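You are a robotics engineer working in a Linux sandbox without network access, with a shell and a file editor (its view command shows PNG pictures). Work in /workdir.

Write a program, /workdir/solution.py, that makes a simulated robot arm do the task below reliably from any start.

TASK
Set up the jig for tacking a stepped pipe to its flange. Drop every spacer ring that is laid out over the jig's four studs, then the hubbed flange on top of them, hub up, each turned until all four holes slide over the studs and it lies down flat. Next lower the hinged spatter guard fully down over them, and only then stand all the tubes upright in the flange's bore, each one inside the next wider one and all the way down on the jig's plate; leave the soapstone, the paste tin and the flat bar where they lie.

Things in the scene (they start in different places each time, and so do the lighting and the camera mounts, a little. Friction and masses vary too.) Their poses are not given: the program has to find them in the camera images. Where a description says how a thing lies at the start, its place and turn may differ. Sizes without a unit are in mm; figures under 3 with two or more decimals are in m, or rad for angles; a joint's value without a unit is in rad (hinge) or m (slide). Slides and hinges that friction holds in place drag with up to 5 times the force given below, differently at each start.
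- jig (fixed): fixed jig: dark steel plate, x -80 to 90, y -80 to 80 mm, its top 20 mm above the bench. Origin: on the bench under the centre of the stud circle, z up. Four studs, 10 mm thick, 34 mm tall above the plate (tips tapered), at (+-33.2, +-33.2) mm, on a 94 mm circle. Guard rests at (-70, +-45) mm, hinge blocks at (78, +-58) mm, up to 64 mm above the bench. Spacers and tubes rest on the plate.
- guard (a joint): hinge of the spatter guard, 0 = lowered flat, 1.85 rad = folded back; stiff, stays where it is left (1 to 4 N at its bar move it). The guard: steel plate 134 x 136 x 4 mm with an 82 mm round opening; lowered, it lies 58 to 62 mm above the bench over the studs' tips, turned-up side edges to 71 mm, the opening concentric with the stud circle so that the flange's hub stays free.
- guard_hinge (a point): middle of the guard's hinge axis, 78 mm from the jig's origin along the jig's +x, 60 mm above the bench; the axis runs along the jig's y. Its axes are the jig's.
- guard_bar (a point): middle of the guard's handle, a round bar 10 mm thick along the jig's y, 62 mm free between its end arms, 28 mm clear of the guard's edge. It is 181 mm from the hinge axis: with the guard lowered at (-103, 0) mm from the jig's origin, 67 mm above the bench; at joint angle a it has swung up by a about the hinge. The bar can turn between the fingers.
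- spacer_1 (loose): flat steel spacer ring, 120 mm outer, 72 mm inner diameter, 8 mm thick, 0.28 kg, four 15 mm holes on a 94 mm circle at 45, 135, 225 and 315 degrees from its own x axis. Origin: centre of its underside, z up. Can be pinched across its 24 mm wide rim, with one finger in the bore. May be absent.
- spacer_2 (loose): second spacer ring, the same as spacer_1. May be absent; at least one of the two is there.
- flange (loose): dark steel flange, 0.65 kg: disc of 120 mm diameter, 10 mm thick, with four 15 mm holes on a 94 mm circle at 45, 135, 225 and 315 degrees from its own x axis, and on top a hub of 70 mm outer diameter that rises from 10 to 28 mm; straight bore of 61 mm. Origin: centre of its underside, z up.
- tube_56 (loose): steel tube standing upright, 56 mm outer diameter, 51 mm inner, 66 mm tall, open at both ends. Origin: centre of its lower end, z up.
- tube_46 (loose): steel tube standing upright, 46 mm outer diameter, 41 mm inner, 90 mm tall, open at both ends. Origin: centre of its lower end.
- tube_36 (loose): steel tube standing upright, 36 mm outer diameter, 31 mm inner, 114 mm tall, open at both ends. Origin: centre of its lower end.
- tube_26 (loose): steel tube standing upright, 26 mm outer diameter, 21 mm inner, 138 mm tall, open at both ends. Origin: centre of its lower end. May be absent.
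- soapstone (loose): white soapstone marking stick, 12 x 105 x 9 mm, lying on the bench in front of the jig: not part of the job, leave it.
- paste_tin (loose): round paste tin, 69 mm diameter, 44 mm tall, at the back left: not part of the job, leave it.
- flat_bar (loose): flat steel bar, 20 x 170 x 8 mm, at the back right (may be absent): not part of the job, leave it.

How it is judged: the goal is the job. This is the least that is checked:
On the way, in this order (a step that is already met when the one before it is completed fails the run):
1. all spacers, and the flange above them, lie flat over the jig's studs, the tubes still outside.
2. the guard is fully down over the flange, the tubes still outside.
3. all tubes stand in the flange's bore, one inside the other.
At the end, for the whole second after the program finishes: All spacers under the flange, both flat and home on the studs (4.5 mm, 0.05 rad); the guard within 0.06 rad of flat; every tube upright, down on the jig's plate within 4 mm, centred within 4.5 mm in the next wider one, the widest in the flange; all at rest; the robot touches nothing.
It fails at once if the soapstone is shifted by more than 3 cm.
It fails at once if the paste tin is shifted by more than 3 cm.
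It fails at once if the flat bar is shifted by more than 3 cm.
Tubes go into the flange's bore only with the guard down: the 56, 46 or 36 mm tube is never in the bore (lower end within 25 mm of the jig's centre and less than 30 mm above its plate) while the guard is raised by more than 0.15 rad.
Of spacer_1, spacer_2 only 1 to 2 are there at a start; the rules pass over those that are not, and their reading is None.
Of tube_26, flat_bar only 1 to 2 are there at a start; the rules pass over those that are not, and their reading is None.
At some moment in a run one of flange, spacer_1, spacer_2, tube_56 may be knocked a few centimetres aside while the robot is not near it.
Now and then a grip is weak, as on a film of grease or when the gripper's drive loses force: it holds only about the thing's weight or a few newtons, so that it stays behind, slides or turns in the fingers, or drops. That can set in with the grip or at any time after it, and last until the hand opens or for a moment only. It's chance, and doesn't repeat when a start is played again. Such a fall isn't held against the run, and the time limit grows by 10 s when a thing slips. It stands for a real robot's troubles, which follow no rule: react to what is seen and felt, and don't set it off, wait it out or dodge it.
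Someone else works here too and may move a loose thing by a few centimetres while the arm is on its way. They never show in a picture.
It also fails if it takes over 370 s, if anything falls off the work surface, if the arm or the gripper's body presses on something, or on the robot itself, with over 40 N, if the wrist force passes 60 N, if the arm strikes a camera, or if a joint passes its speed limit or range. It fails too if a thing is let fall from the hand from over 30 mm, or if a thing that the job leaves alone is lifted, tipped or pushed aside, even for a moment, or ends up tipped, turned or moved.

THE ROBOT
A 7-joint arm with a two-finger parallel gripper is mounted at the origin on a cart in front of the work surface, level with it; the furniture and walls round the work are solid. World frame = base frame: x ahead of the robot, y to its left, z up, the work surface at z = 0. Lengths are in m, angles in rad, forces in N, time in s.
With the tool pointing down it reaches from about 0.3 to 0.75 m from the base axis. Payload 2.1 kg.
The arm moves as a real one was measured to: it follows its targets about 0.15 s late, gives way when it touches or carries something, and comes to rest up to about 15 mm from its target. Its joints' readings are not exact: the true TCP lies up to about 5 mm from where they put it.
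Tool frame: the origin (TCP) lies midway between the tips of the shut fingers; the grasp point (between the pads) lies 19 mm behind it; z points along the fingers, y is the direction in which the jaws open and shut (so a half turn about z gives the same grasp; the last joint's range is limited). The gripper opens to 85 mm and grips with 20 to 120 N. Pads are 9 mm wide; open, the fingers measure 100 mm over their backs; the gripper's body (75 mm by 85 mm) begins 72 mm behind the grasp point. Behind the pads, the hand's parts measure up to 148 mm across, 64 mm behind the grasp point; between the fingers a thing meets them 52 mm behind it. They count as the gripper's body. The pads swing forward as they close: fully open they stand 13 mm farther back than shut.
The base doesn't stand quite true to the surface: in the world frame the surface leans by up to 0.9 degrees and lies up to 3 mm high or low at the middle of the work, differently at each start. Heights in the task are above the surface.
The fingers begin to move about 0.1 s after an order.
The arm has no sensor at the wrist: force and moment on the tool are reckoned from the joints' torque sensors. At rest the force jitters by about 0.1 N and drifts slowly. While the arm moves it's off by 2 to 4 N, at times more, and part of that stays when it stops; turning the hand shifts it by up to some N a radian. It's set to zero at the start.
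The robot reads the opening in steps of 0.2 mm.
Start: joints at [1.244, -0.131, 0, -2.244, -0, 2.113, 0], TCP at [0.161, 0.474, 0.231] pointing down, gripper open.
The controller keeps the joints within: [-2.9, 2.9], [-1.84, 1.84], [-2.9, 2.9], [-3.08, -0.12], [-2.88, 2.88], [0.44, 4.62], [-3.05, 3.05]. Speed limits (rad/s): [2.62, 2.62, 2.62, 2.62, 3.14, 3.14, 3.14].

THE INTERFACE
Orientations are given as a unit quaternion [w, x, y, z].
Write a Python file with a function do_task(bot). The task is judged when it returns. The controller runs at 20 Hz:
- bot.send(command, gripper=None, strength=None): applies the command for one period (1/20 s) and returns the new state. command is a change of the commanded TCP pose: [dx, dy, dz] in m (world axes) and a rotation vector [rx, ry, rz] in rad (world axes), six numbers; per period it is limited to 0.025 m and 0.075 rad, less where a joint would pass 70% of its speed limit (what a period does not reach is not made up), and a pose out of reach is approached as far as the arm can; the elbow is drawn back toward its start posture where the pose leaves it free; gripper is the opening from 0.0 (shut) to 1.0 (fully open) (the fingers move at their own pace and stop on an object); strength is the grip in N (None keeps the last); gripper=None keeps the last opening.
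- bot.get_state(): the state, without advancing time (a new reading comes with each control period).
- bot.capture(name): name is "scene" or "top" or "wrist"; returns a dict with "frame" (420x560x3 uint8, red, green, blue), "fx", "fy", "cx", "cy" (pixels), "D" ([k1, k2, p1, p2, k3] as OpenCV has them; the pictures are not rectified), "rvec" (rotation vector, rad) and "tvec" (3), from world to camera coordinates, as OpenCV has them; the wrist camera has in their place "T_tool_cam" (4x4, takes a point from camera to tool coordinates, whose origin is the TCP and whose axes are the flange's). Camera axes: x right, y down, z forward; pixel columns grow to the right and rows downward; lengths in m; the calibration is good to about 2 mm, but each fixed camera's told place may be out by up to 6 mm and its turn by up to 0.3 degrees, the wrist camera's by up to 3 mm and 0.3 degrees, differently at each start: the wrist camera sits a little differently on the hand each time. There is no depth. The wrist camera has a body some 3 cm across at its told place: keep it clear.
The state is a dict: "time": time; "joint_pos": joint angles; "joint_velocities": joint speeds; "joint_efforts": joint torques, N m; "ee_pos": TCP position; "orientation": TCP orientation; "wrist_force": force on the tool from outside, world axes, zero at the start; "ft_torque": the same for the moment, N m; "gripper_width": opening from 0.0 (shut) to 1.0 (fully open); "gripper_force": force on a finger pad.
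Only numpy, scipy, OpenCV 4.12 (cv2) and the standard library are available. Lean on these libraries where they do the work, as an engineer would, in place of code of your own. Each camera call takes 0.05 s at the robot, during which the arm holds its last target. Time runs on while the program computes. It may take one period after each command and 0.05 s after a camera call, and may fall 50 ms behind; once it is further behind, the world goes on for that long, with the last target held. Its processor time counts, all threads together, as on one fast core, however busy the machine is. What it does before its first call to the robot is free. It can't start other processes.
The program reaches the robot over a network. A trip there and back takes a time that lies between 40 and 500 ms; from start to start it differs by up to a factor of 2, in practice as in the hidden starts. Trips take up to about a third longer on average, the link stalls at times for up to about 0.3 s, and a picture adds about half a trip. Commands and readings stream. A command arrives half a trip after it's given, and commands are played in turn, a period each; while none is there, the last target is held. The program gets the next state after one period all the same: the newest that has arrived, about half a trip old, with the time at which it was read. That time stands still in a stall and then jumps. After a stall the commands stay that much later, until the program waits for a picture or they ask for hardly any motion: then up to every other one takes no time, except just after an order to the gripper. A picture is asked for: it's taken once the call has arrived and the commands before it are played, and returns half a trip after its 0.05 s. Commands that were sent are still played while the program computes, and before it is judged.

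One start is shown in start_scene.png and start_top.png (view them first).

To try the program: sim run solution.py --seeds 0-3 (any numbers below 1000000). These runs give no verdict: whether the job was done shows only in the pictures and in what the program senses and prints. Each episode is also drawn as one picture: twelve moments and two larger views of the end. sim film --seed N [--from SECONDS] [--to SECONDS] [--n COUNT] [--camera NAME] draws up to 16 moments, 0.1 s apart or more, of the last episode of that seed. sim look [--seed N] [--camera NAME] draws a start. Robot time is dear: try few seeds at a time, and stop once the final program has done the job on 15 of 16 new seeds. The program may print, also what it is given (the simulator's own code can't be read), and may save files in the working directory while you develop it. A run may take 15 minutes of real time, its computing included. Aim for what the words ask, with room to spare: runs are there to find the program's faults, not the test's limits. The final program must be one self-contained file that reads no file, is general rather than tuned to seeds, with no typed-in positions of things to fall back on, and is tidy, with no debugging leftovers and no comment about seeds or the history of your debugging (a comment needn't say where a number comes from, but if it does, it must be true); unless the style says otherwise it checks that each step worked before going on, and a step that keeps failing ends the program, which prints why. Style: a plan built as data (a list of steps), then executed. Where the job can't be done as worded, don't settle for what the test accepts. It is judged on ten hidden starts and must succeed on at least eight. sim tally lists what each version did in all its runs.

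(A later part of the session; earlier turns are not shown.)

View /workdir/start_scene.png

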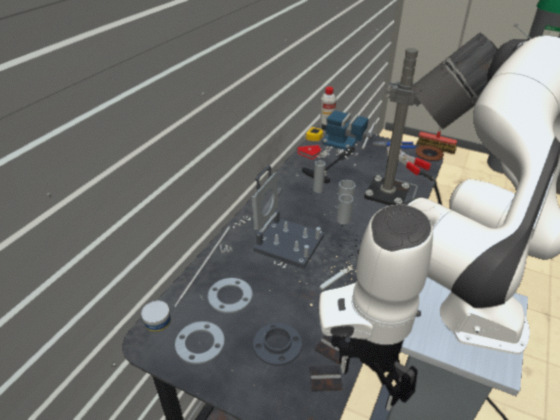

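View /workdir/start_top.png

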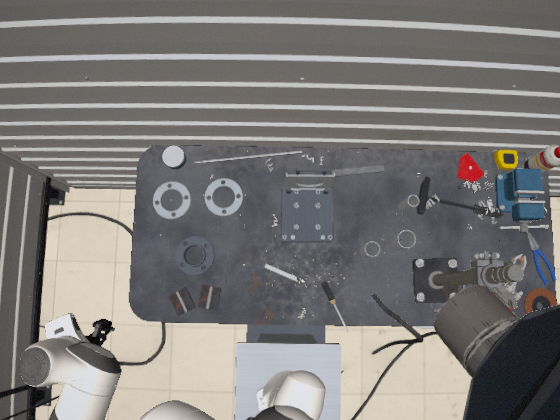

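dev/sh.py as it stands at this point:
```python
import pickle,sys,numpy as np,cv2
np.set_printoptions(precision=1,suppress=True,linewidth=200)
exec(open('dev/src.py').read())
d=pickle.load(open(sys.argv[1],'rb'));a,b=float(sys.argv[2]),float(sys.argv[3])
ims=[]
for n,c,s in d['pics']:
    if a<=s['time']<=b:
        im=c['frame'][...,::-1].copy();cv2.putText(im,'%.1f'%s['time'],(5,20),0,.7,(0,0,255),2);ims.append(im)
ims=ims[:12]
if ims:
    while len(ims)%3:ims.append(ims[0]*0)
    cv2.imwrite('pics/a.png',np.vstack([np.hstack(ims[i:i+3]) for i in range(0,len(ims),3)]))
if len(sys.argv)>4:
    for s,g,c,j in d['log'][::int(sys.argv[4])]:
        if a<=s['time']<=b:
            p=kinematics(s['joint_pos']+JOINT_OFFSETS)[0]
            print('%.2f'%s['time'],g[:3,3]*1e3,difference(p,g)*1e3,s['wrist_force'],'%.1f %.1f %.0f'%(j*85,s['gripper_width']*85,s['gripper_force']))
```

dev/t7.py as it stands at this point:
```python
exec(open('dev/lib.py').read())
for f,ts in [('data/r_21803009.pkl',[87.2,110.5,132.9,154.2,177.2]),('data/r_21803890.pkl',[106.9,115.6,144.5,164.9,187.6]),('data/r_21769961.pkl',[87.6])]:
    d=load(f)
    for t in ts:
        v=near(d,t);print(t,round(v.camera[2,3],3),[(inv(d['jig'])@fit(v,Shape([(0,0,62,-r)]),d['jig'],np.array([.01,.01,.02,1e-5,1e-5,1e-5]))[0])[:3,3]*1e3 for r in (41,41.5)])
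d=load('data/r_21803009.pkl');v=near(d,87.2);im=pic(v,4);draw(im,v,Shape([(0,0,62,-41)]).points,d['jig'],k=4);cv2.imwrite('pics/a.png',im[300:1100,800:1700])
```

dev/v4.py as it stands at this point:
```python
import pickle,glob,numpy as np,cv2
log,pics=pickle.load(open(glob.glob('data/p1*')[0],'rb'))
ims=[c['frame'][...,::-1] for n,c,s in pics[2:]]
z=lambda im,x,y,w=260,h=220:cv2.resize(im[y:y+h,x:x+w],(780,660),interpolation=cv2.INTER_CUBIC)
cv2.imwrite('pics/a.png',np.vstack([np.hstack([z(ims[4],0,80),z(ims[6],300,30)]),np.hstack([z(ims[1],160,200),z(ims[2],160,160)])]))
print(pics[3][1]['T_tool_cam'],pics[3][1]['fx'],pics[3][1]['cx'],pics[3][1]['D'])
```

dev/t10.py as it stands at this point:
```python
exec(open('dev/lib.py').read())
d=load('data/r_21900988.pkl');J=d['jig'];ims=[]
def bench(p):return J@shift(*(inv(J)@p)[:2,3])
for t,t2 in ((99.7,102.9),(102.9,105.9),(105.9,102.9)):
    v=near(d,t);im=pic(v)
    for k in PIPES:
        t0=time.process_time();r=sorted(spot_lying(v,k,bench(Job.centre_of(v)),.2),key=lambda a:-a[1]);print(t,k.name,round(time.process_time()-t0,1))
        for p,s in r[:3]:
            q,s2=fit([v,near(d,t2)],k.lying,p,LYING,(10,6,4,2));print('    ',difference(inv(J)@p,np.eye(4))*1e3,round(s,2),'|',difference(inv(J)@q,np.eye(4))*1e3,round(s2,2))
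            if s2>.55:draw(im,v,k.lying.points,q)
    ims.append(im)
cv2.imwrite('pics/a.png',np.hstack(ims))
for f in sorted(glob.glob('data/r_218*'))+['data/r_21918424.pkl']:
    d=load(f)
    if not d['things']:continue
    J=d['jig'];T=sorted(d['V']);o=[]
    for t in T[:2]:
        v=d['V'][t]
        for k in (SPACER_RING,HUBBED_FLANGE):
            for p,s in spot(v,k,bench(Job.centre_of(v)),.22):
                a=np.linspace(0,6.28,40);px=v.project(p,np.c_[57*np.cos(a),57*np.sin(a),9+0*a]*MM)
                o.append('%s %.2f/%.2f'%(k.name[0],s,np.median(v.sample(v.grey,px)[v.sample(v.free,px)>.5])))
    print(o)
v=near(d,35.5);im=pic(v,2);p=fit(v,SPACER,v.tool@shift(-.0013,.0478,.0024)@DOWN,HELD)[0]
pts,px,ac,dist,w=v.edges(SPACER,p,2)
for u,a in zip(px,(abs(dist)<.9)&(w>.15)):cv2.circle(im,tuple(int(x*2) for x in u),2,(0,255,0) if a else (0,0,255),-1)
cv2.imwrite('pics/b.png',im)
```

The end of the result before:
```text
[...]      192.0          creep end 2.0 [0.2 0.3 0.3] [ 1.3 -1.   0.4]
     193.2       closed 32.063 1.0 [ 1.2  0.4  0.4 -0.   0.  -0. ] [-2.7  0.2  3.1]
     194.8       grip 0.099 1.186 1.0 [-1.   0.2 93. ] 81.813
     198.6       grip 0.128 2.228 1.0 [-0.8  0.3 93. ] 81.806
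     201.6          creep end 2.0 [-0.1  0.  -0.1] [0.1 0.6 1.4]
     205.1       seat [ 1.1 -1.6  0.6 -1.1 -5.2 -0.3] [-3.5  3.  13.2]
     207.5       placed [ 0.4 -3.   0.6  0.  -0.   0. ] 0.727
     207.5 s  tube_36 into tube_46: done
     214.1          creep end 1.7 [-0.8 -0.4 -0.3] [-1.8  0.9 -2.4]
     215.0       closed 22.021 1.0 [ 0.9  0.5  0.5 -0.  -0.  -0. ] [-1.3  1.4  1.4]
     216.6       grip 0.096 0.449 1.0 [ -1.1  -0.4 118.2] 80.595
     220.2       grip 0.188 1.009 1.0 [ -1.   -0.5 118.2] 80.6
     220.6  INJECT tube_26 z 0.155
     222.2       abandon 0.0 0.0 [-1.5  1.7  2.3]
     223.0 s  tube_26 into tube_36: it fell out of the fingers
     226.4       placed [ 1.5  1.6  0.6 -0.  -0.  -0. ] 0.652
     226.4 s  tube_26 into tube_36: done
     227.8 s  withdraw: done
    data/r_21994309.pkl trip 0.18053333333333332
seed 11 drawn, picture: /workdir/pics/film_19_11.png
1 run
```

```bash
cd /workdir; cat > dev/t11.py <<'E'
exec(open('dev/lib.py').read())
ims=[]
for f,a,b in (('data/r_21994309.pkl',52,63),('data/r_22021394.pkl',100,109.5)):
    d=load(f);J=d['jig'];T=[t for t in sorted(d['V']) if a<t<b];print(T)
    p=None
    for i,t in enumerate(T):
        v=d['V'][t];b_=J@shift(*(inv(J)@Job.centre_of(v))[:2,3]);r=spot(v,HUBBED_FLANGE,b_,.1)
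        print(t,[(difference(q,np.eye(4))*1e3,round(s,2)) for q,s in r])
        if p is None:p=r[0][0]
        else:
            p,s=fit(v,FLANGE,p,LEVEL,(10,6,3,2) if i==1 else (14,8,4,2));print('   chain',difference(p,np.eye(4))*1e3,s)
        im=pic(v);draw(im,v,FLANGE.points,p);ims.append(im)
    for s,g,c,j in d['log']:
        if np.max(np.abs(s['joint_velocities'])/[2.62,2.62,2.62,2.62,3.14,3.14,3.14])>.6:print('%.1f'%s['time'],s['joint_pos']*57.3,s['joint_velocities'])
d=load('data/r_21994309.pkl');ims+=[pic(d['V'][t]) for t in sorted(d['V']) if 134<t<144][:3]
cv2.imwrite('pics/a.png',np.vstack([np.hstack(ims[i:i+3]) for i in (0,3,6)]))
E
python3 dev/t11.py
```

View /workdir/pics/a.png

```text
[57.3, 59.9, 62.6]
57.3 [(array([ 532.6,  334.6,   -3.6,    0.4,  -10.5, -759.5]), 0.95)]
59.9 [(array([ 532.6,  334.6,   -2.2,    0.5,  -10.5, -764.1]), 0.91)]
   chain [ 532.6  334.6   -2.2    0.5  -10.5 -764.4] 0.8958388550225284
62.6 [(array([ 528.8,  334.6,   -2.4,   -0.5,  -10.4, -585. ]), 0.91)]
   chain [ 528.8  334.5   -2.4   -0.5  -10.4 -584.4] 0.9090909090909091
155.6 [  36.5   18.5  -11.9 -130.2   -3.9  160.3   27.7] [ 0.9 -0.  -0.7 -0.3 -1.1  0.6  1.9]
155.6 [  37.    18.5  -12.3 -130.4   -4.4  160.6   28.6] [ 1.  -0.  -0.8 -0.3 -1.1  0.6  2. ]
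155.7 [  39.9   18.5  -14.8 -131.2   -7.7  162.2   34.5] [ 1.1 -0.  -0.9 -0.3 -1.2  0.5  2.1]
155.8 [  45.1   18.5  -19.1 -132.3  -12.9  164.    43.6] [ 1.3  0.  -1.1 -0.2 -1.2  0.3  2.2]
155.8 [  50.2   18.6  -23.4 -133.1  -17.4  165.    51.9] [ 1.4  0.  -1.2 -0.2 -1.1  0.2  2.1]
155.9 [  52.9   18.7  -25.6 -133.4  -19.5  165.3   55.9] [ 1.4  0.1 -1.2 -0.1 -1.1  0.1  2.1]
155.9 [  56.9   19.1  -28.9 -133.6  -22.4  165.5   61.8] [ 1.4  0.2 -1.1 -0.1 -1.   0.   2. ]
156.0 [  60.8   19.6  -32.1 -133.7  -24.9  165.6   67.4] [ 1.3  0.2 -1.1  0.  -0.8  0.   1.9]
[102.9, 106.4, 108.9]
102.9 [(array([517.5, 482.5,   6.4,   5.1,   5.6,  96.6]), 1.34)]
106.4 [(array([517.6, 483.5,   8.4,   5.1,   5.6,  97.4]), 1.02)]
   chain [517.6 483.5   8.4   5.1   5.6  97.3] 1.0217448257794077
108.9 [(array([515.2, 485.3,   8.2,   5.8,   5. , 332.4]), 0.98)]
   chain [515.4 485.3   8.1   5.    5.7  46. ] 0.709699222710375
254.9 [ -10.8   -7.5   15.5 -167.5   26.4  199.7  -10.6] [-0.9 -0.   1.5  0.3  1.9 -0.3 -1. ]
254.9 [ -12.1   -7.5   17.8 -167.    29.1  199.2  -12. ] [-1.  -0.   1.6  0.3  1.9 -0.3 -1. ]
254.9 [ -15.1   -7.6   22.5 -166.    34.4  198.3  -14.8] [-1.1 -0.   1.7  0.3  1.8 -0.3 -0.9]
255.0 [ -19.8   -7.7   29.2 -164.7   40.5  197.1  -18. ] [-1.3 -0.1  1.8  0.3  1.4 -0.3 -0.7]
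255.1 [ -24.6   -8.    35.1 -163.7   44.6  196.1  -20.2] [-1.5 -0.1  1.8  0.3  1.1 -0.3 -0.5]
255.1 [ -27.5   -8.3   38.5 -163.2   46.5  195.5  -21. ] [-1.6 -0.2  1.8  0.3  0.9 -0.4 -0.3]
255.1 [ -31.3   -8.7   42.7 -162.6   48.3  194.6  -21.6] [-1.6 -0.2  1.8  0.3  0.6 -0.4 -0.1]
255.2 [ -37.6   -9.7   49.5 -161.6   50.1  192.8  -21.6] [-1.7 -0.3  1.8  0.3  0.3 -0.6  0.1]
255.3 [ -42.6  -10.9   54.6 -160.7   50.7  191.   -20.8] [-1.8 -0.5  1.8  0.3  0.1 -0.7  0.5]
255.3 [ -48.4  -12.7   60.4 -159.6   50.7  188.2  -18.5] [-1.7 -0.6  1.7  0.4  0.  -0.9  0.9]
```

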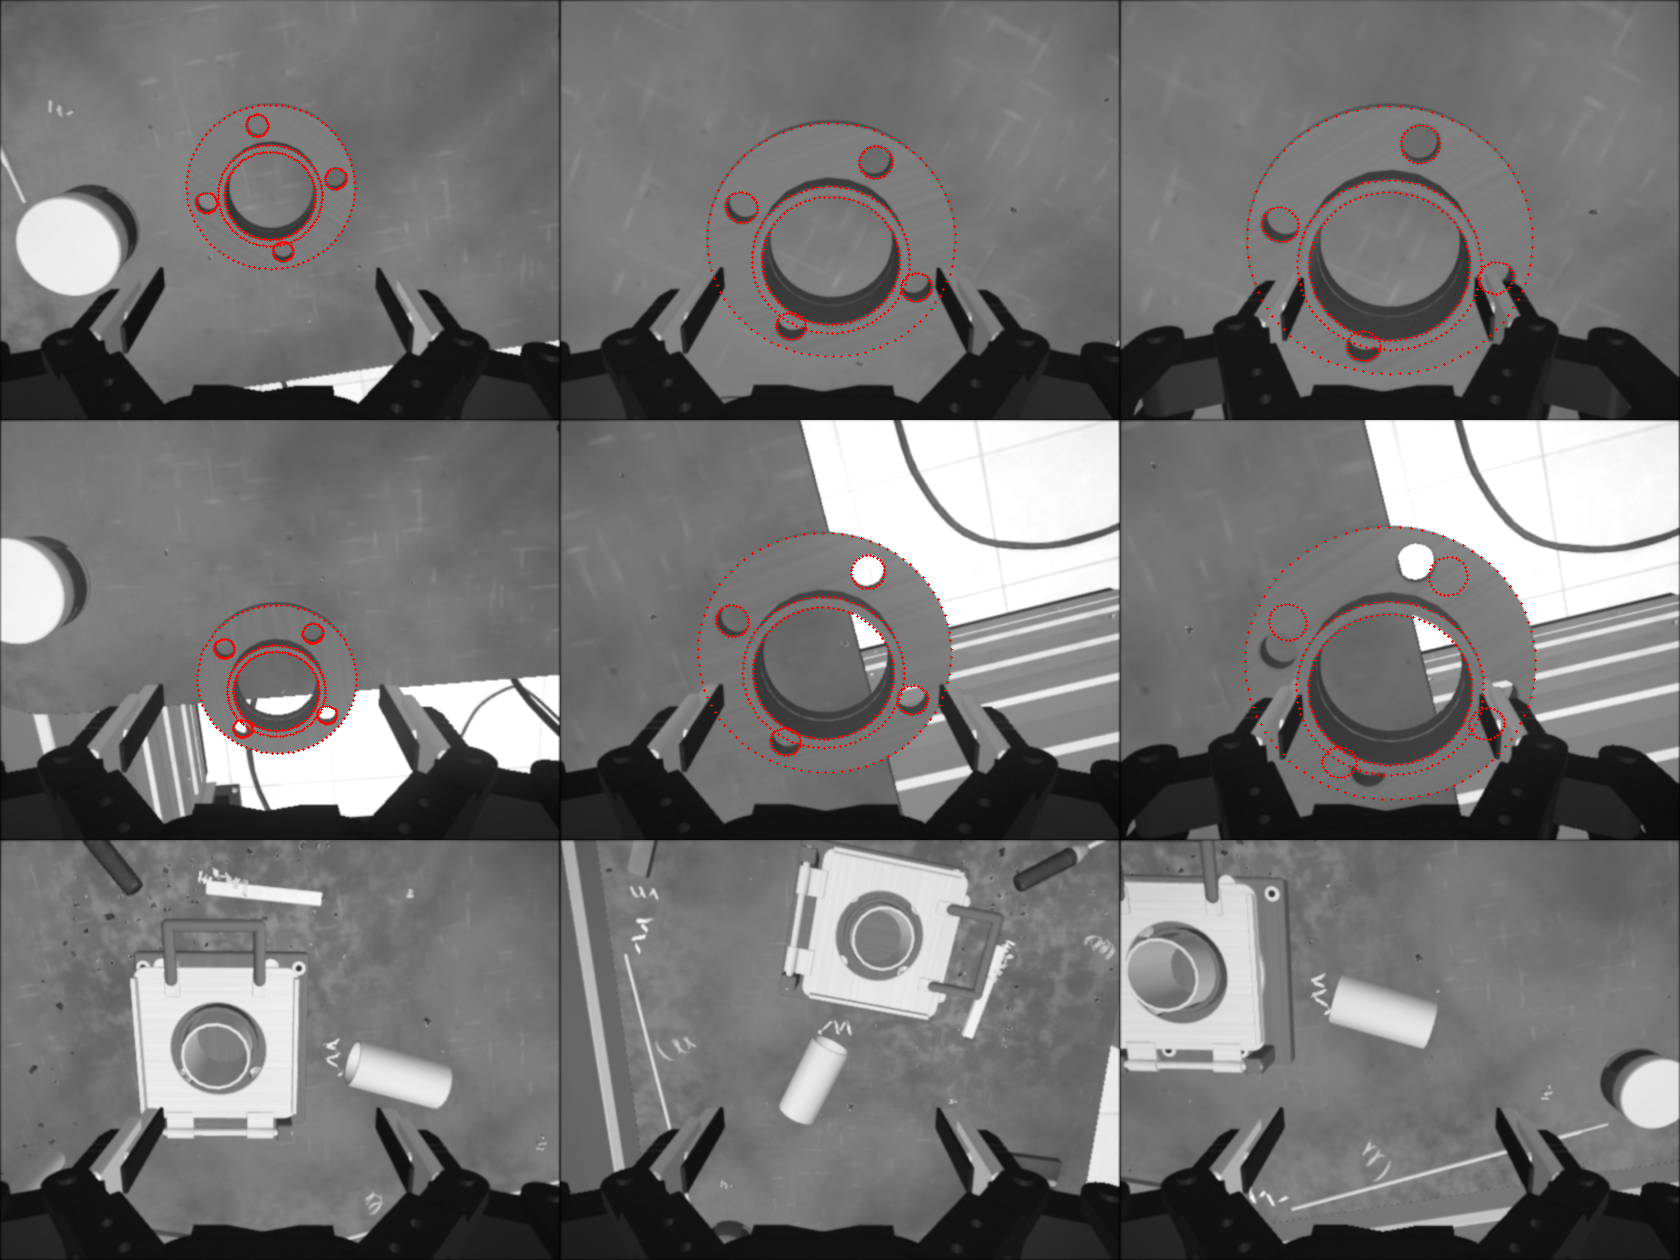

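```bash
cd /workdir; python3 dev/sh.py data/r_21994309.pkl 60 62.7 2; cat > dev/t12.py <<'E'
exec(open('dev/lib.py').read())
for f,t in (('data/r_21994309.pkl',59.9),('data/r_21994309.pkl',62.6),('data/r_22021394.pkl',106.4),('data/r_22021394.pkl',108.9),('data/r_21803009.pkl',58.8),('data/r_21803890.pkl',78.2),('data/r_21918424.pkl',56.6)):
    d=load(f);J=d['jig'];v=near(d,t);p=spot(v,HUBBED_FLANGE,J@shift(*(inv(J)@v.tool)[:2,3]),.05)[0][0]
    sh=Shape([(0,0,28,35)]*1+[(0,0,28,-30.5)],bright=False);pts,px,ac,dist,w=v.edges(sh,p,3);eye=(inv(p)@v.camera)[:3,3]
    a=np.arctan2(pts[:,1],pts[:,0]);o=norm(pts[:,:2],axis=1)>.033;n=pts*[1,1,0]*np.where(o,1,-1)[:,None];m=(w>.9)&(np.sum(n*(eye-pts),1)>0.0005)
    r=dist*np.where(o,1,-1);r=r-np.where(o,np.mean(r[m&o]),np.mean(r[m&~o]))
    H={N:np.mean(r[m]*np.exp(1j*N*a[m])) for N in range(10,30)};N=max(H,key=lambda k:abs(H[k]))
    print(t,N,round(abs(H[N]),2),'vertex at',round(np.angle(H[N])/N/DEG,1),'jaw axis at',round(wrap(yaw_of(inv(p)@v.tool)-np.pi/2,np.pi)/DEG,1),(inv(v.tool)@p)[:3,3]*1e3)
E
python3 dev/t12.py
```

```text
60.08 [532.2 334.8  31.2] [-0.6 -0.8 -0.4  3.   0.7  1.7] [-1.3 -0.5  1.4] 85.0 84.9 0
60.17 [532.3 334.7  29. ] [-0.6 -0.8  1.8  3.   0.8  2. ] [-1.3 -0.5  1.4] 85.0 84.9 0
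60.26 [532.3 334.7  26.8] [-0.6 -0.8  4.   3.   0.7  2.3] [-1.3 -0.6  1.5] 85.0 84.9 0
60.37 [532.3 334.7  24.6] [-0.8 -0.9  5.8  2.7  1.2  2.3] [-1.5 -0.5  1.6] 85.0 84.9 0
60.48 [532.3 334.7  22.4] [-0.9 -1.1  6.5  2.1  1.7  2. ] [-1.4 -0.5  1.6] 85.0 84.9 0
60.58 [532.4 334.7  20.2] [-1.1 -1.2  6.2  1.5  1.9  1.8] [-0.9  0.2  1.8] 85.0 84.9 0
60.68 [532.4 334.7  18. ] [-1.1 -1.4  6.1  1.1  1.8  1.6] [-1.1  0.2  1.4] 85.0 84.9 0
60.77 [532.4 334.7  15.8] [-1.  -1.4  6.7  0.9  1.8  1.5] [-1.5  0.4  1.2] 85.0 84.9 0
60.88 [532.4 334.6  13.6] [-0.4 -1.1  7.   0.4  1.7  1. ] [-1.   0.3  1.4] 85.0 84.9 0
60.97 [532.4 334.6  11.4] [ 0.1 -0.7  7.7 -0.1  2.   1. ] [-0.8  0.3  1.4] 85.0 84.9 0
61.08 [532.5 334.6   9.2] [ 0.6  0.   7.5 -0.5  2.3  0.7] [-0.6  0.1  1.5] 85.0 84.9 0
61.16 [532.5 334.6   7. ] [ 0.8  0.3  8.  -0.7  2.5  0.5] [-0.4  0.3  2. ] 85.0 84.9 0
61.27 [532.5 334.6   4.8] [ 0.8  0.7  7.5 -0.9  2.6  0.1] [-0.9  0.1  2.2] 85.0 84.9 0
61.38 [532.5 334.6   4.3] [ 0.8  1.   5.5 -0.8  2.8 -0.4] [-1.   0.5  2.1] 85.0 84.9 0
61.45 [532.5 334.6   4.3] [ 0.8  1.   4.1 -0.6  2.9 -0.9] [-1.3  0.   2.2] 85.0 84.9 0
61.58 [532.5 334.6   4.3] [ 0.6  1.1  1.1 -0.1  3.3 -1.8] [-0.8  0.3  2. ] 85.0 84.9 0
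61.68 [532.5 334.6   4.3] [ 0.5  1.1 -0.8  0.3  3.4 -2.3] [-0.8  0.5  2.3] 85.0 84.9 0
61.78 [532.5 334.6   4.3] [ 0.6  1.2 -1.4  1.2  3.2 -2.8] [-1.2  0.6  2.5] 0.0 84.9 0
61.88 [532.5 334.6   4.3] [ 0.7  1.4 -1.4  1.9  3.2 -3.2] [-1.   0.7  2.7] 0.0 84.9 0
61.98 [532.5 334.6   4.3] [ 0.7  1.4 -1.3  2.5  3.3 -3.5] [-1.1  0.4  2.5] 0.0 84.9 0
62.08 [532.5 334.6   4.3] [ 0.7  1.4 -1.4  3.   3.5 -3.8] [-1.2  0.5  2.4] 0.0 74.2 0
62.18 [532.5 334.6   4.3] [ 2.4  2.5  0.9  5.9  0.  -4. ] [ 0.1  1.9 -3. ] 0.0 65.5 93
62.24 [532.5 334.6   4.3] [ 2.2  2.5  0.3  5.6  0.7 -4.1] [-2.2  0.9  6.6] 0.0 65.5 94
59.9 22 0.13 vertex at -7.9 jaw axis at -19.6 [ 0.8 -0.3 32.9]
62.6 22 0.15 vertex at 8.2 jaw axis at -30.8 [-7.7 -0.1  7.2]
106.4 22 0.14 vertex at -0.1 jaw axis at 69.7 [-1.   3.3 29.6]
108.9 22 0.16 vertex at 0.1 jaw axis at 57.1 [-4.8  0.2  3.9]
58.8 22 0.15 vertex at -0.1 jaw axis at -19.9 [-0.9  0.1  5.7]
78.2 22 0.18 vertex at 0.1 jaw axis at -19.7 [ 0.2 -0.5  5.5]
56.6 22 0.14 vertex at -8.1 jaw axis at -20.5 [-1.6 -0.3  5.6]
```

```bash
cd /workdir && wc -l dev/src.py && sed -n 1,520p dev/src.py
```

```bash
cd /workdir && sed -n 520,1300p dev/src.py | head -c 29000
```

```bash
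cd /workdir && cat dev/ed.py dev/run.py dev/inj_base.py dev/injA.py dev/lib.py dev/sh.py; sim tally; ls data | tail -30
```

```text
1186 dev/src.py
"""Sets up the tacking jig: spacers and flange onto the studs, guard down, tubes nested.

Everything is measured with the wrist camera by fitting models of the things' round
edges to the pictures. A thing in the hand is measured the same way, so that errors of
the camera's mount and of the joints' readings largely cancel when it is put in place.
Lengths are in m, poses are 4x4 matrices; tables of sizes are in mm where they say so.
"""
from dataclasses import dataclass, field
from typing import Callable

import cv2
import numpy as np
from scipy import fft
from scipy.optimize import least_squares
from scipy.spatial.transform import Rotation

MM = 1e-3
DEG = np.pi / 180
inv = np.linalg.inv
norm = np.linalg.norm
cv2.setNumThreads(1)


class Failure(Exception):
    """A step did not work; the message says why."""


# ---------------------------------------------------------------- poses

def shift(x=0.0, y=0.0, z=0.0):
    pose = np.eye(4)
    pose[:3, 3] = x, y, z
    return pose


def turn(x=0.0, y=0.0, z=0.0):
    pose = np.eye(4)
    pose[:3, :3] = cv2.Rodrigues(np.array([x, y, z], float))[0]
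    return pose


def nudged(pose, delta):
    """The pose moved by a shift and a rotation vector (about its origin) in world axes."""
    out = turn(*delta[3:]) @ pose
    out[:3, 3] = pose[:3, 3] + delta[:3]
    return out


def difference(goal, pose):
    """The delta for which nudged(pose, delta) is the goal."""
    rotation = Rotation.from_matrix(goal[:3, :3] @ pose[:3, :3].T)
    return np.r_[goal[:3, 3] - pose[:3, 3], rotation.as_rotvec()]


def apply(pose, points):
    return np.asarray(points) @ pose[:3, :3].T + pose[:3, 3]


def yaw_of(pose):
    return np.arctan2(pose[1, 0], pose[0, 0])


def tilt_between(a, b):
    return np.arccos(np.clip(a[:3, 2] @ b[:3, 2], -1, 1))


def wrap(angle, period=2 * np.pi):
    return (angle + period / 2) % period - period / 2


DOWN = turn(x=np.pi)


# ---------------------------------------------------------------- what things look like

class Shape:
    """Round edges of upward faces, and the solids that can hide them (sizes in mm).

    circles: (x, y, z, radius), the radius negative for a hole.
    solids: (x, y, inner radius, outer radius, bottom, top) of upright cylinders.
    bright: the faces are brighter than anything behind them, not only than their own walls.
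    """

    def __init__(self, circles, solids=(), bright=True):
        points, normals = [], []
        for x, y, z, radius in circles:
            angles = np.linspace(0, 2 * np.pi, int(np.clip(3 * abs(radius), 28, 90)), endpoint=False)
            outward = np.c_[np.cos(angles), np.sin(angles), 0 * angles]
            points.append([x, y, z] + abs(radius) * outward)
            normals.append(np.sign(radius) * outward)
        self.points, self.normals = np.vstack(points) * MM, np.vstack(normals)
        self.tangents = np.cross([0, 0, 1], self.normals)
        self.levels = self.points[:, 2]
        self.solids = np.array(solids, float) * MM
        self.bright = bright
        self.round = all(x == y == 0 for x, y, _, _ in circles)

    def hidden(self, eye):
        """Which edge points the shape itself hides from an eye given in its frame."""
        hidden = np.zeros(len(self.points), bool)
        rays = eye - self.points
        for x, y, inner, outer, bottom, top in self.solids:
            rise = np.linspace(bottom, top, 9)[:, None] - self.points[:, 2]
            crossing = self.points[:, :2] + (rise / rays[:, 2])[..., None] * rays[:, :2]
            radius = norm(crossing - [x, y], axis=2)
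            hidden |= ((rise > MM) & (radius > inner) & (radius < outer + 0.5 * MM)).any(axis=0)
        return hidden


class LyingTube(Shape):
    """The outline of a tube that lies along x, the origin under its middle (sizes in mm)."""

    def __init__(self, diameter, length):
        radius = diameter / 2
        along, around = np.linspace(-0.47, 0.47, 40) * length, np.linspace(-1.1, 1.1, 16)
        points, normals = [], []
        for side in (-1, 1):
            points += [(x, side * (radius - 0.7), radius) for x in along]
            points += [(side * length / 2, radius * np.sin(a), radius * (1 + np.cos(a))) for a in around]
            normals += [(0, side, 0)] * len(along) + [(side, 0, 0)] * len(around)
        self.points, self.normals = np.array(points) * MM, np.array(normals, float)
        self.tangents = np.cross([0, 0, 1], self.normals)
        self.levels = np.full(len(points), radius * MM)
        self.solids, self.bright, self.round = (), True, False


STUDS = [(x, y) for x in (-33.2, 33.2) for y in (-33.2, 33.2)]
RESTS = [(-70, -45), (-70, 45)]
SCREWS = [(-66, -70.5), (-66, 70.5), (76, -34), (76, 34)]
JIG = Shape([(x, y, 21.2, 7.65) for x, y in STUDS] + [(x, y, 58, 6.75) for x, y in RESTS]
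            + [(x, y, 23.6, 6.25) for x, y in SCREWS],
            [(x, y, 0, 5.5, 20, 54) for x, y in STUDS] + [(x, y, 0, 7, 20, 58) for x, y in RESTS])
SPACER = Shape([(0, 0, 8, 60), (0, 0, 8, -36)] + [(x, y, 8, -7.5) for x, y in STUDS])
FLANGE = Shape([(0, 0, 10, 60), (0, 0, 28, 35), (0, 0, 28, -30.5)] + [(x, y, 10, -7.5) for x, y in STUDS],
               [(0, 0, 0, 35, 10, 28)], bright=False)
OUTLINES = {SPACER: Shape([(0, 0, 8, 60), (0, 0, 8, -36)]),
            FLANGE: Shape([(0, 0, 10, 60), (0, 0, 28, 35), (0, 0, 28, -30.5)], bright=False)}
TIN = Shape([(0, 0, 44, 34.5)])
TUBE_HEIGHTS = {56: 66, 46: 90, 36: 114, 26: 138}
# The tubes are faceted, so that their rims look a little smaller than their nominal size.
TUBES = {d: Shape([(0, 0, h, d / 2 - 0.3), (0, 0, h, 2.65 - d / 2)]) for d, h in TUBE_HEIGHTS.items()}


# ---------------------------------------------------------------- pictures

# Outline of the right half of the hand in the wrist picture (pixels from the middle
# column, row), with the fingers 0.3 open and fully open.
HAND_COLUMN = 266
HAND_NARROW = np.array([(0, 368), (44, 368), (42, 330), (31, 272), (31, 248), (52, 248), (72, 266),
                        (88, 300), (190, 308), (300, 360), (300, 420), (0, 420)])
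HAND_WIDE = np.array([(0, 368), (118, 368), (138, 345), (106, 278), (106, 258), (132, 258), (172, 285),
                      (198, 315), (280, 328), (300, 335), (300, 420), (0, 420)])


class View:
    """One undistorted wrist picture with the tool pose it was taken from."""

    def __init__(self, shot, tool, opening, mount):
        self.tool, self.mount = tool, mount
        self.K = np.array([[shot["fx"], 0, shot["cx"]], [0, shot["fy"], shot["cy"]], [0, 0, 1]])
        grey = cv2.cvtColor(shot["frame"], cv2.COLOR_RGB2GRAY).astype(np.float32)
        grey = cv2.GaussianBlur(cv2.undistort(grey, self.K, np.asarray(shot["D"])), (0, 0), 0.7)
        outline = HAND_NARROW + (opening - 0.3) / 0.7 * (HAND_WIDE - HAND_NARROW)
        free = np.ones(grey.shape, np.uint8)
        for side in (-1, 1):
            cv2.fillPoly(free, [np.int32(outline * [side, 1] + [HAND_COLUMN, 0])], 0)
        self.free = cv2.erode(free, np.ones((13, 13)), borderValue=0).astype(np.float32)
        self.grey = grey / np.median(grey[self.free > 0])

    @property
    def camera(self):
        return self.tool @ self.mount

    def project(self, pose, points, mount=None):
        camera = self.camera if mount is None else self.tool @ mount
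        rays = apply(inv(camera) @ pose, points) @ self.K.T
        return rays[:, :2] / np.maximum(rays[:, 2:], 0.01)

    @staticmethod
    def sample(image, pixels):
        pixels = np.atleast_2d(pixels).astype(np.float32)
        return cv2.remap(image, pixels.reshape(len(pixels), -1, 2), None, cv2.INTER_LINEAR)

    def plan_view(self, plane, reach, step):
        """The picture and its free part laid onto the xy plane of a pose; columns run along x."""
        size = 2 * int(reach / step) + 1
        grid = np.array([[step, 0, -(size // 2) * step], [0, step, -(size // 2) * step], [0, 0, 0], [0, 0, 1]])
        warp = self.K @ (inv(self.camera) @ plane)[:3] @ grid
        return [cv2.warpPerspective(image, warp, (size, size), flags=cv2.INTER_LINEAR | cv2.WARP_INVERSE_MAP)
                for image in (self.grey, self.free)]

    def edges(self, shape, pose, reach):
        """Finds the picture's edge within reach pixels across each visible edge point of the shape.

        Returns the points, the pixels found, the directions searched, the distances and weights.
        """
        eye = (inv(pose) @ self.camera)[:3, 3]
        pixels = self.project(pose, shape.points)
        seen = (self.sample(self.free, pixels)[:, 0] > 0.5) & ~shape.hidden(eye)
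        points, pixels = shape.points[seen], pixels[seen]
        if not seen.any():
            return points, pixels, pixels, np.zeros(0), np.zeros(0)
        along = self.project(pose, points + MM * shape.tangents[seen]) - pixels
        across = along[:, ::-1] * [-1, 1] / norm(along, axis=1, keepdims=True)
        offsets = np.arange(-reach - 1, reach + 1.1, 0.5)
        profile = self.sample(self.grey, pixels[:, None] + offsets[:, None] * across[:, None])
        fall = profile[:, :-2] - profile[:, 2:]
        if not shape.bright:
            wall_hidden = np.sum(shape.normals[seen] * (eye - points), axis=1) < 0
            fall[wall_hidden] = 0.5 * np.abs(fall[wall_hidden])
        left, middle, right = fall[:, :-2], fall[:, 1:-1], fall[:, 2:]
        offsets = offsets[2:-2]
        peaks = np.where((middle >= left) & (middle > right), middle, 0)
        best = np.arange(len(points)), np.argmax(peaks * np.exp(-0.7 * (offsets / reach) ** 2), axis=1)
        bend = np.minimum(left[best] - 2 * middle[best] + right[best], -1e-6)
        distance = offsets[best[1]] + np.clip(0.25 * (left[best] - right[best]) / bend, -0.25, 0.25)
        weight = np.clip((peaks[best] - 0.015) / 0.05, 0, 1)
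        return points, pixels + distance[:, None] * across, across, distance, weight

    def support(self, shape, pose):
        """Share of the shape's visible edge that the picture confirms; 0 if little of it is in view."""
        *_, distance, weight = self.edges(shape, pose, 2)
        if len(weight) < 0.4 * len(shape.points):
            return 0.0
        confirmed = np.mean((np.abs(distance) < 0.9) & (weight > 0.15))
        return float(confirmed if shape.bright else confirmed / 0.55)


def edge_errors(view, match, pose, outlier, mount=None):
    """Weighted pixel errors of matched edges, flattening out beyond the outlier distance."""
    points, pixels, across, _, weight = match
    errors = np.sum((view.project(pose, points, mount) - pixels) * across, axis=1)
    return weight * outlier * np.arctan(errors / outlier)


# How far a fit may stray from its first guess: shift and turn in the thing's frame.
LEVEL = np.array([10 * MM, 10 * MM, 3 * MM, 1e-5, 1e-5, 0.2])
HELD = np.array([5 * MM, 5 * MM, 3 * MM, 0.02, 0.02, 0.05])
FREE = np.array([10 * MM, 10 * MM, 10 * MM, 0.1, 0.1, 0.2])
LYING = np.array([10 * MM, 10 * MM, 10 * MM, 1e-5, 0.1, 0.2])


def fit(views, shape, guess, slack=LEVEL, reaches=(6, 4, 2)):
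    """Fits the shape's pose to a view or a list of views. Returns the pose and its least support."""
    views = views if isinstance(views, list) else [views]
    slack = slack * [1, 1, 1, 1, 1, not shape.round]

    def pose_at(x):
        return guess @ nudged(np.eye(4), x * slack)

    def errors(x):
        pose = pose_at(x)
        return np.concatenate([edge_errors(v, m, pose, reach / 2) for v, m in zip(views, matches)] + [x])

    x = np.zeros(6)
    for reach in reaches:
        matches = [view.edges(shape, pose_at(x), reach) for view in views]
        x = least_squares(errors, x, max_nfev=6).x
    return pose_at(x), min(view.support(shape, pose_at(x)) for view in views)


def candidates(view, shape, plane, reach, turns=(np.eye(4),), count=4):
    """The likeliest poses of a shape on a plane, within reach of the plane's origin.

    Correlates the directions of the picture's edges with the shape's, for each of the turns.
    """
    step = 1.25 * MM
    half = int(norm(shape.points[:, :2], axis=1).max() / step) + 2
    power = 1 if shape.bright else 2
    eye = (inv(plane) @ view.camera)[:3, 3]
    spectra = [0] * len(turns)
    for level in np.unique(shape.levels):
        grey, free = view.plan_view(plane @ shift(z=level), reach + half * step, step)
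        slope = cv2.Sobel(grey, -1, 1, 0) + 1j * cv2.Sobel(grey, -1, 0, 1)
        edges = slope / np.sqrt(np.abs(slope) ** 2 + 0.25 ** 2) * (free > 0.9)
        spectrum = fft.fft2(edges ** power, [fft.next_fast_len(len(grey))] * 2)
        for i, rotation in enumerate(turns):
            rays = apply(rotation, shape.points[shape.levels == level]) - eye
            cells = np.round((eye + rays * (level - eye[2]) / rays[:, 2:]) / step).astype(int)
            inward = -apply(rotation, shape.normals[shape.levels == level]) @ [1, 1j, 0]
            template = np.zeros_like(spectrum)
            np.add.at(template, (cells[:, 1], cells[:, 0]), inward ** power)
            spectra[i] += spectrum * fft.fft2(template).conj()
    scores = fft.ifft2(spectra).real[:, half:len(grey) - half, half:len(grey) - half]
    best, poses = scores.max(axis=0), []
    for _ in range(count):
        column, row = cv2.minMaxLoc(best)[3]
        x, y = (np.array([column, row]) - len(best) // 2) * step
        poses.append(plane @ shift(x, y) @ turns[np.argmax(scores[:, row, column])])
        cv2.circle(best, (column, row), half // 2, -1e9, -1)
    return poses


def yaws(first, last, step):
    return [turn(z=yaw * DEG) for yaw in range(first, last + 1, step)]


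TILTS = [turn(tilt * DEG * np.cos(a), tilt * DEG * np.sin(a)) for tilt, count in ((0, 1), (11, 6), (22, 12), (33, 14))
         for a in np.linspace(0, 2 * np.pi, count, endpoint=False)]


def turned_to_holes(view, shape, pose):
    """The pose of a ring turned about its axis so that its holes best meet the picture's."""
    def score(candidate):
        *_, distance, weight = view.edges(shape, candidate, 2)
        return np.sum(weight * (1 - np.abs(distance) / 3))
    return max((pose @ rotation for rotation in yaws(-45, 44, 3)), key=score)


def calibrate(views, jig):
    """Fits the jig's pose and the camera's mount together to views from opposite sides."""
    told = views[0].mount
    slack = np.r_[[10 * MM] * 3, 0.01, 0.01, 0.1, [2 * MM] * 2, 0.5 * MM, [0.2 * DEG] * 3]

    def poses_at(x):
        return nudged(jig, (x * slack)[:6]), nudged(told, (x * slack)[6:])

    def errors(x):
        pose, mount = poses_at(x)
        return np.concatenate([edge_errors(v, m, pose, 10, mount) for v, m in zip(views, matches)] + [x])

    matches = [v.edges(JIG, fit(v, JIG, candidates(v, JIG, jig, 25 * MM, count=1)[0], FREE, (4, 3, 2))[0], 2) for v in views]
    return poses_at(least_squares(errors, np.zeros(12)).x)


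HINGE = shift(78 * MM, 0, 60 * MM)
BAR = shift(-103 * MM, 0, 67 * MM)


def swung(angle):
    """What the guard's swing does to a point of the lowered guard, in the jig's frame."""
    return HINGE @ turn(y=angle) @ inv(HINGE)


def guard_angle(views, jig):
    """The hinge angle at which the guard's round opening best meets the pictures' edges."""
    rims = Shape([(0, 0, 58, -41), (0, 0, 62, -41)])
    slopes = [cv2.Sobel(v.grey, -1, 1, 0) + 1j * cv2.Sobel(v.grey, -1, 0, 1) for v in views]
    fields = [s ** 2 / (np.abs(s) ** 2 + 0.25 ** 2) * v.free for s, v in zip(slopes, views)]
    fields = [np.float32(np.dstack([f.real, f.imag])) for f in fields]

    def score(angle):
        pose, total = jig @ swung(angle), 0
        for view, edges in zip(views, fields):
            pixels = view.project(pose, rims.points)
            along = (view.project(pose, rims.points + MM * rims.tangents) - pixels) @ [1, 1j]
            wanted = -along ** 2 / np.abs(along)
            sight = (inv(pose) @ view.camera)[:3, 3] - [0, 0, 60 * MM]
            facing = min(1.0, abs(sight[2]) / norm(sight) / 0.3)  # seen edge-on, any line would fit
            total += facing ** 2 * np.sum(view.sample(edges, pixels)[:, 0] * np.c_[wanted.real, wanted.imag])
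        return total
    angle = max(np.arange(-0.03, 1.95, 0.01), key=score)
    if angle < 0.2:  # from above the two rims look alike: go by the height of the bright top face
        top = fit(views[-1], Shape([(0, 0, 62, -41)]), jig, LEVEL * [1, 1, 7, 1, 1, 1], (10, 4, 2))[0]
        angle = (inv(jig) @ top)[2, 3] / HINGE[0, 3]
    return angle


# ---------------------------------------------------------------- the arm

PERIOD = 0.05
FULL_OPENING = 85 * MM
GRIP = 80.0

# Modified Denavit-Hartenberg rows (a, d, alpha); the last one reaches to the TCP.
LINKS = [(0, 0.333, 0), (0, 0, -90), (0, 0.316, 90), (0.0825, 0, 90),
         (-0.0825, 0.384, -90), (0, 0, 90), (0.088, 0.2984, 90)]
LINKS = [turn(x=alpha * DEG) @ shift(a, 0, d) for a, d, alpha in LINKS]
# True joint angles less the readings, from a camera calibration of this arm.
JOINT_OFFSETS = np.array([3.8, -8.0, -4.9, -5.5, 1.0, -11.0, 17.5]) * 1e-3
# The arm behaves as springs in the joints and at the tool, held back by dry friction (N m).
JOINT_SPRINGS = np.array([40, 30, 50, 25, 35, 25, 10.0])
TOOL_SPRINGS = np.array([400, 400, 400, 15, 15, 15.0])
FRICTION = np.array([0.25, 0.8, 0.25, 0.7, 0.75, 1.1, 0.28])


def kinematics(joints):
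    """The tool's pose and Jacobian."""
    frames = [np.eye(4)]
    for link, angle in zip(LINKS, joints):
        frames.append(frames[-1] @ link @ turn(z=angle))
    axes, origins = np.array(frames)[1:, :3, 2], np.array(frames)[1:, :3, 3]
    return frames[-1], np.vstack([np.cross(axes, origins[-1] - origins).T, axes.T])


def heading(tool):
    """The tool's yaw, taken within the last joint's range about the direction of reach."""
    azimuth = np.arctan2(tool[1, 3], tool[0, 3])
    return azimuth + wrap(yaw_of(tool) - azimuth)


def between(start, end):
    """The straight way between two tool poses as a function of 0..1, and its length and turn."""
    first, last = heading(start), heading(end)
    leans = [turn(z=-yaw) @ pose for yaw, pose in ((first, start), (last, end))]
    lean = difference(leans[1], leans[0])[3:]
    offset = end[:3, 3] - start[:3, 3]

    def pose_at(share):
        pose = turn(z=first + share * (last - first)) @ turn(*(share * lean)) @ leans[0]
        pose[:3, 3] = start[:3, 3] + share * offset
        return pose
    return pose_at, norm(offset), abs(last - first) + norm(lean)


def smooth_ramp(seconds):
    """Shares up to 1, one per period, with the least jerk."""
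    t = np.linspace(0, 1, int(seconds / PERIOD) + 2)[1:]
    return t ** 3 * (10 - 15 * t + 6 * t ** 2)


def tip_setback(opening):
    """How far the fingertips stand behind the TCP: they swing back as the jaws open."""
    return 56.4 * MM - np.sqrt((56.7 * MM) ** 2 - (opening / 2 - 5.5 * MM) ** 2)


class Slipped(Failure):
    """The thing in the hand has moved in the fingers or left them."""


class Arm:
    """Drives the soft arm to true tool poses by making up for its friction, load and bias."""

    def __init__(self, bot):
        self.bot = bot
        self.read(bot.get_state())
        self.command = self.reported
        self.goal = self.pose
        self.bias = np.array([0, -0.6, 0, 0.4, 0, 0.15, 0.0])
        self.sliding = np.zeros(7)  # the way each joint is being pushed, -1..1
        self.weight, self.weight_at = 0.0, np.zeros(3)
        self.jaws = FULL_OPENING
        self.least_opening = 0.0  # below this, the thing held is gone
        self.mount = np.array(bot.capture("wrist")["T_tool_cam"])
        before = bot.get_state()["time"]
        for _ in range(2):
            bot.capture("wrist")
        self.trip = max(((bot.get_state()["time"] - before) / 2 - PERIOD) / 1.5, PERIOD)

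    def read(self, state):
        self.state = state
        self.reported = kinematics(state["joint_pos"])[0]
        self.pose, self.jacobian = kinematics(state["joint_pos"] + JOINT_OFFSETS)
        self.opening = state["gripper_width"] * FULL_OPENING
        self.force = np.array(state["wrist_force"])

    def stiffness(self):
        return np.diag(JOINT_SPRINGS) + self.jacobian.T * TOOL_SPRINGS @ self.jacobian

    def step(self, goal):
        """Heads for the goal for one period."""
        motion = np.linalg.pinv(self.jacobian) @ difference(goal, self.goal)
        self.sliding = np.clip(self.sliding + np.clip(motion / 0.5e-3, -0.5, 0.5), -1, 1)
        self.goal = goal
        lift = np.array([0, 0, self.weight])
        load = self.jacobian.T @ np.r_[lift, np.cross(goal[:3, :3] @ self.weight_at, lift)]
        stretch = np.linalg.solve(self.stiffness(), self.bias + FRICTION * self.sliding + load)
        delta = difference(nudged(goal, self.jacobian @ (stretch - JOINT_OFFSETS)), self.command)
        delta /= max(1.0, norm(delta[:3]) / 0.022, norm(delta[3:]) / 0.07)
        self.command = nudged(self.command, delta)
        self.read(self.bot.send(delta, gripper=self.jaws / FULL_OPENING, strength=GRIP))
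        if self.opening < self.least_opening:
            self.least_opening = 0.0
            raise Slipped("it fell out of the fingers")

    def hold(self, seconds):
        for _ in range(int(np.ceil(seconds / PERIOD))):
            self.step(self.goal)

    def wait(self, reading, tolerance, limit=2.0):
        """Waits for the commands sent to take effect and then for the reading to stop changing."""
        self.hold(self.trip + 0.15)
        history = {}
        for _ in range(int(limit / PERIOD)):
            history[self.state["time"]] = reading()
            recent = list(history.values())[-3:]
            if len(recent) == 3 and norm(recent[0] - recent[2]) < tolerance:
                return
            self.step(self.goal)

    def wait_still(self):
        self.wait(lambda: apply(self.pose, [[0, 0, 0.1], [0.1, 0, 0]]), 0.4 * MM)

    def move(self, end, speed=0.4):
        pose_at, length, angle = between(self.goal, end)
        for share in smooth_ramp(max(1.875 * max(length / speed, angle / 1.3), 2.2 * length ** 0.33)):
            self.step(pose_at(share))

    def creep(self, end, speed, tolerance, point=(0, 0, 0), gate=1.0):
        """Moves slowly to the end pose, learning the arm's bias so that a point of the tool is on track.

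        Joints that keep sliding one way follow corrections at once; at rest they would stick.
        At the share of the way given as gate it waits, for a while, until the point is within
        the tolerance. Returns False if the hand met something.
        """
        pose_at, length, _ = between(self.goal, end)
        lag = self.trip + 0.2
        shares = [0.0] * int(lag / PERIOD + 0.5)
        rest, bias, patience, on_track = self.force[2], self.bias, 2.0, False
        while True:
            share = min(shares[-1] + speed * PERIOD / max(length, MM), 1.0)
            if shares[-1] <= gate <= share and not on_track and patience > 0:
                share, patience = gate, patience - PERIOD
            elif shares[-1] == 1.0 and gate < 1.0 or shares[0] == 1.0:
                break
            shares = shares[1:] + [share]
            self.step(pose_at(share))
            if self.force[2] - rest > 7:
                self.bias = bias
                return False
            due = pose_at(shares[0])
            miss = apply(due, point) - apply(self.pose, point)
            # Once stopped, the hand is not pulled up again: that would reverse the joints.
            miss[2] = 0.5 * miss[2] if shares[0] < share else min(miss[2], 0)
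            on_track = norm(miss if gate == 1.0 else miss[:2]) < tolerance
            twist = 0.5 * difference(due, self.pose)[3:]
            miss += np.clip(miss, -0.6 * MM, 0.6 * MM)
            error = np.r_[miss - np.cross(twist, self.pose[:3, :3] @ point), twist]
            self.bias = self.bias + 0.42 / lag * PERIOD * self.stiffness() @ np.linalg.pinv(self.jacobian) @ error
        DBG('   creep end', round(patience, 2), (apply(self.pose, point) - apply(due, point)) * 1e3, -twist * 2e3)
```

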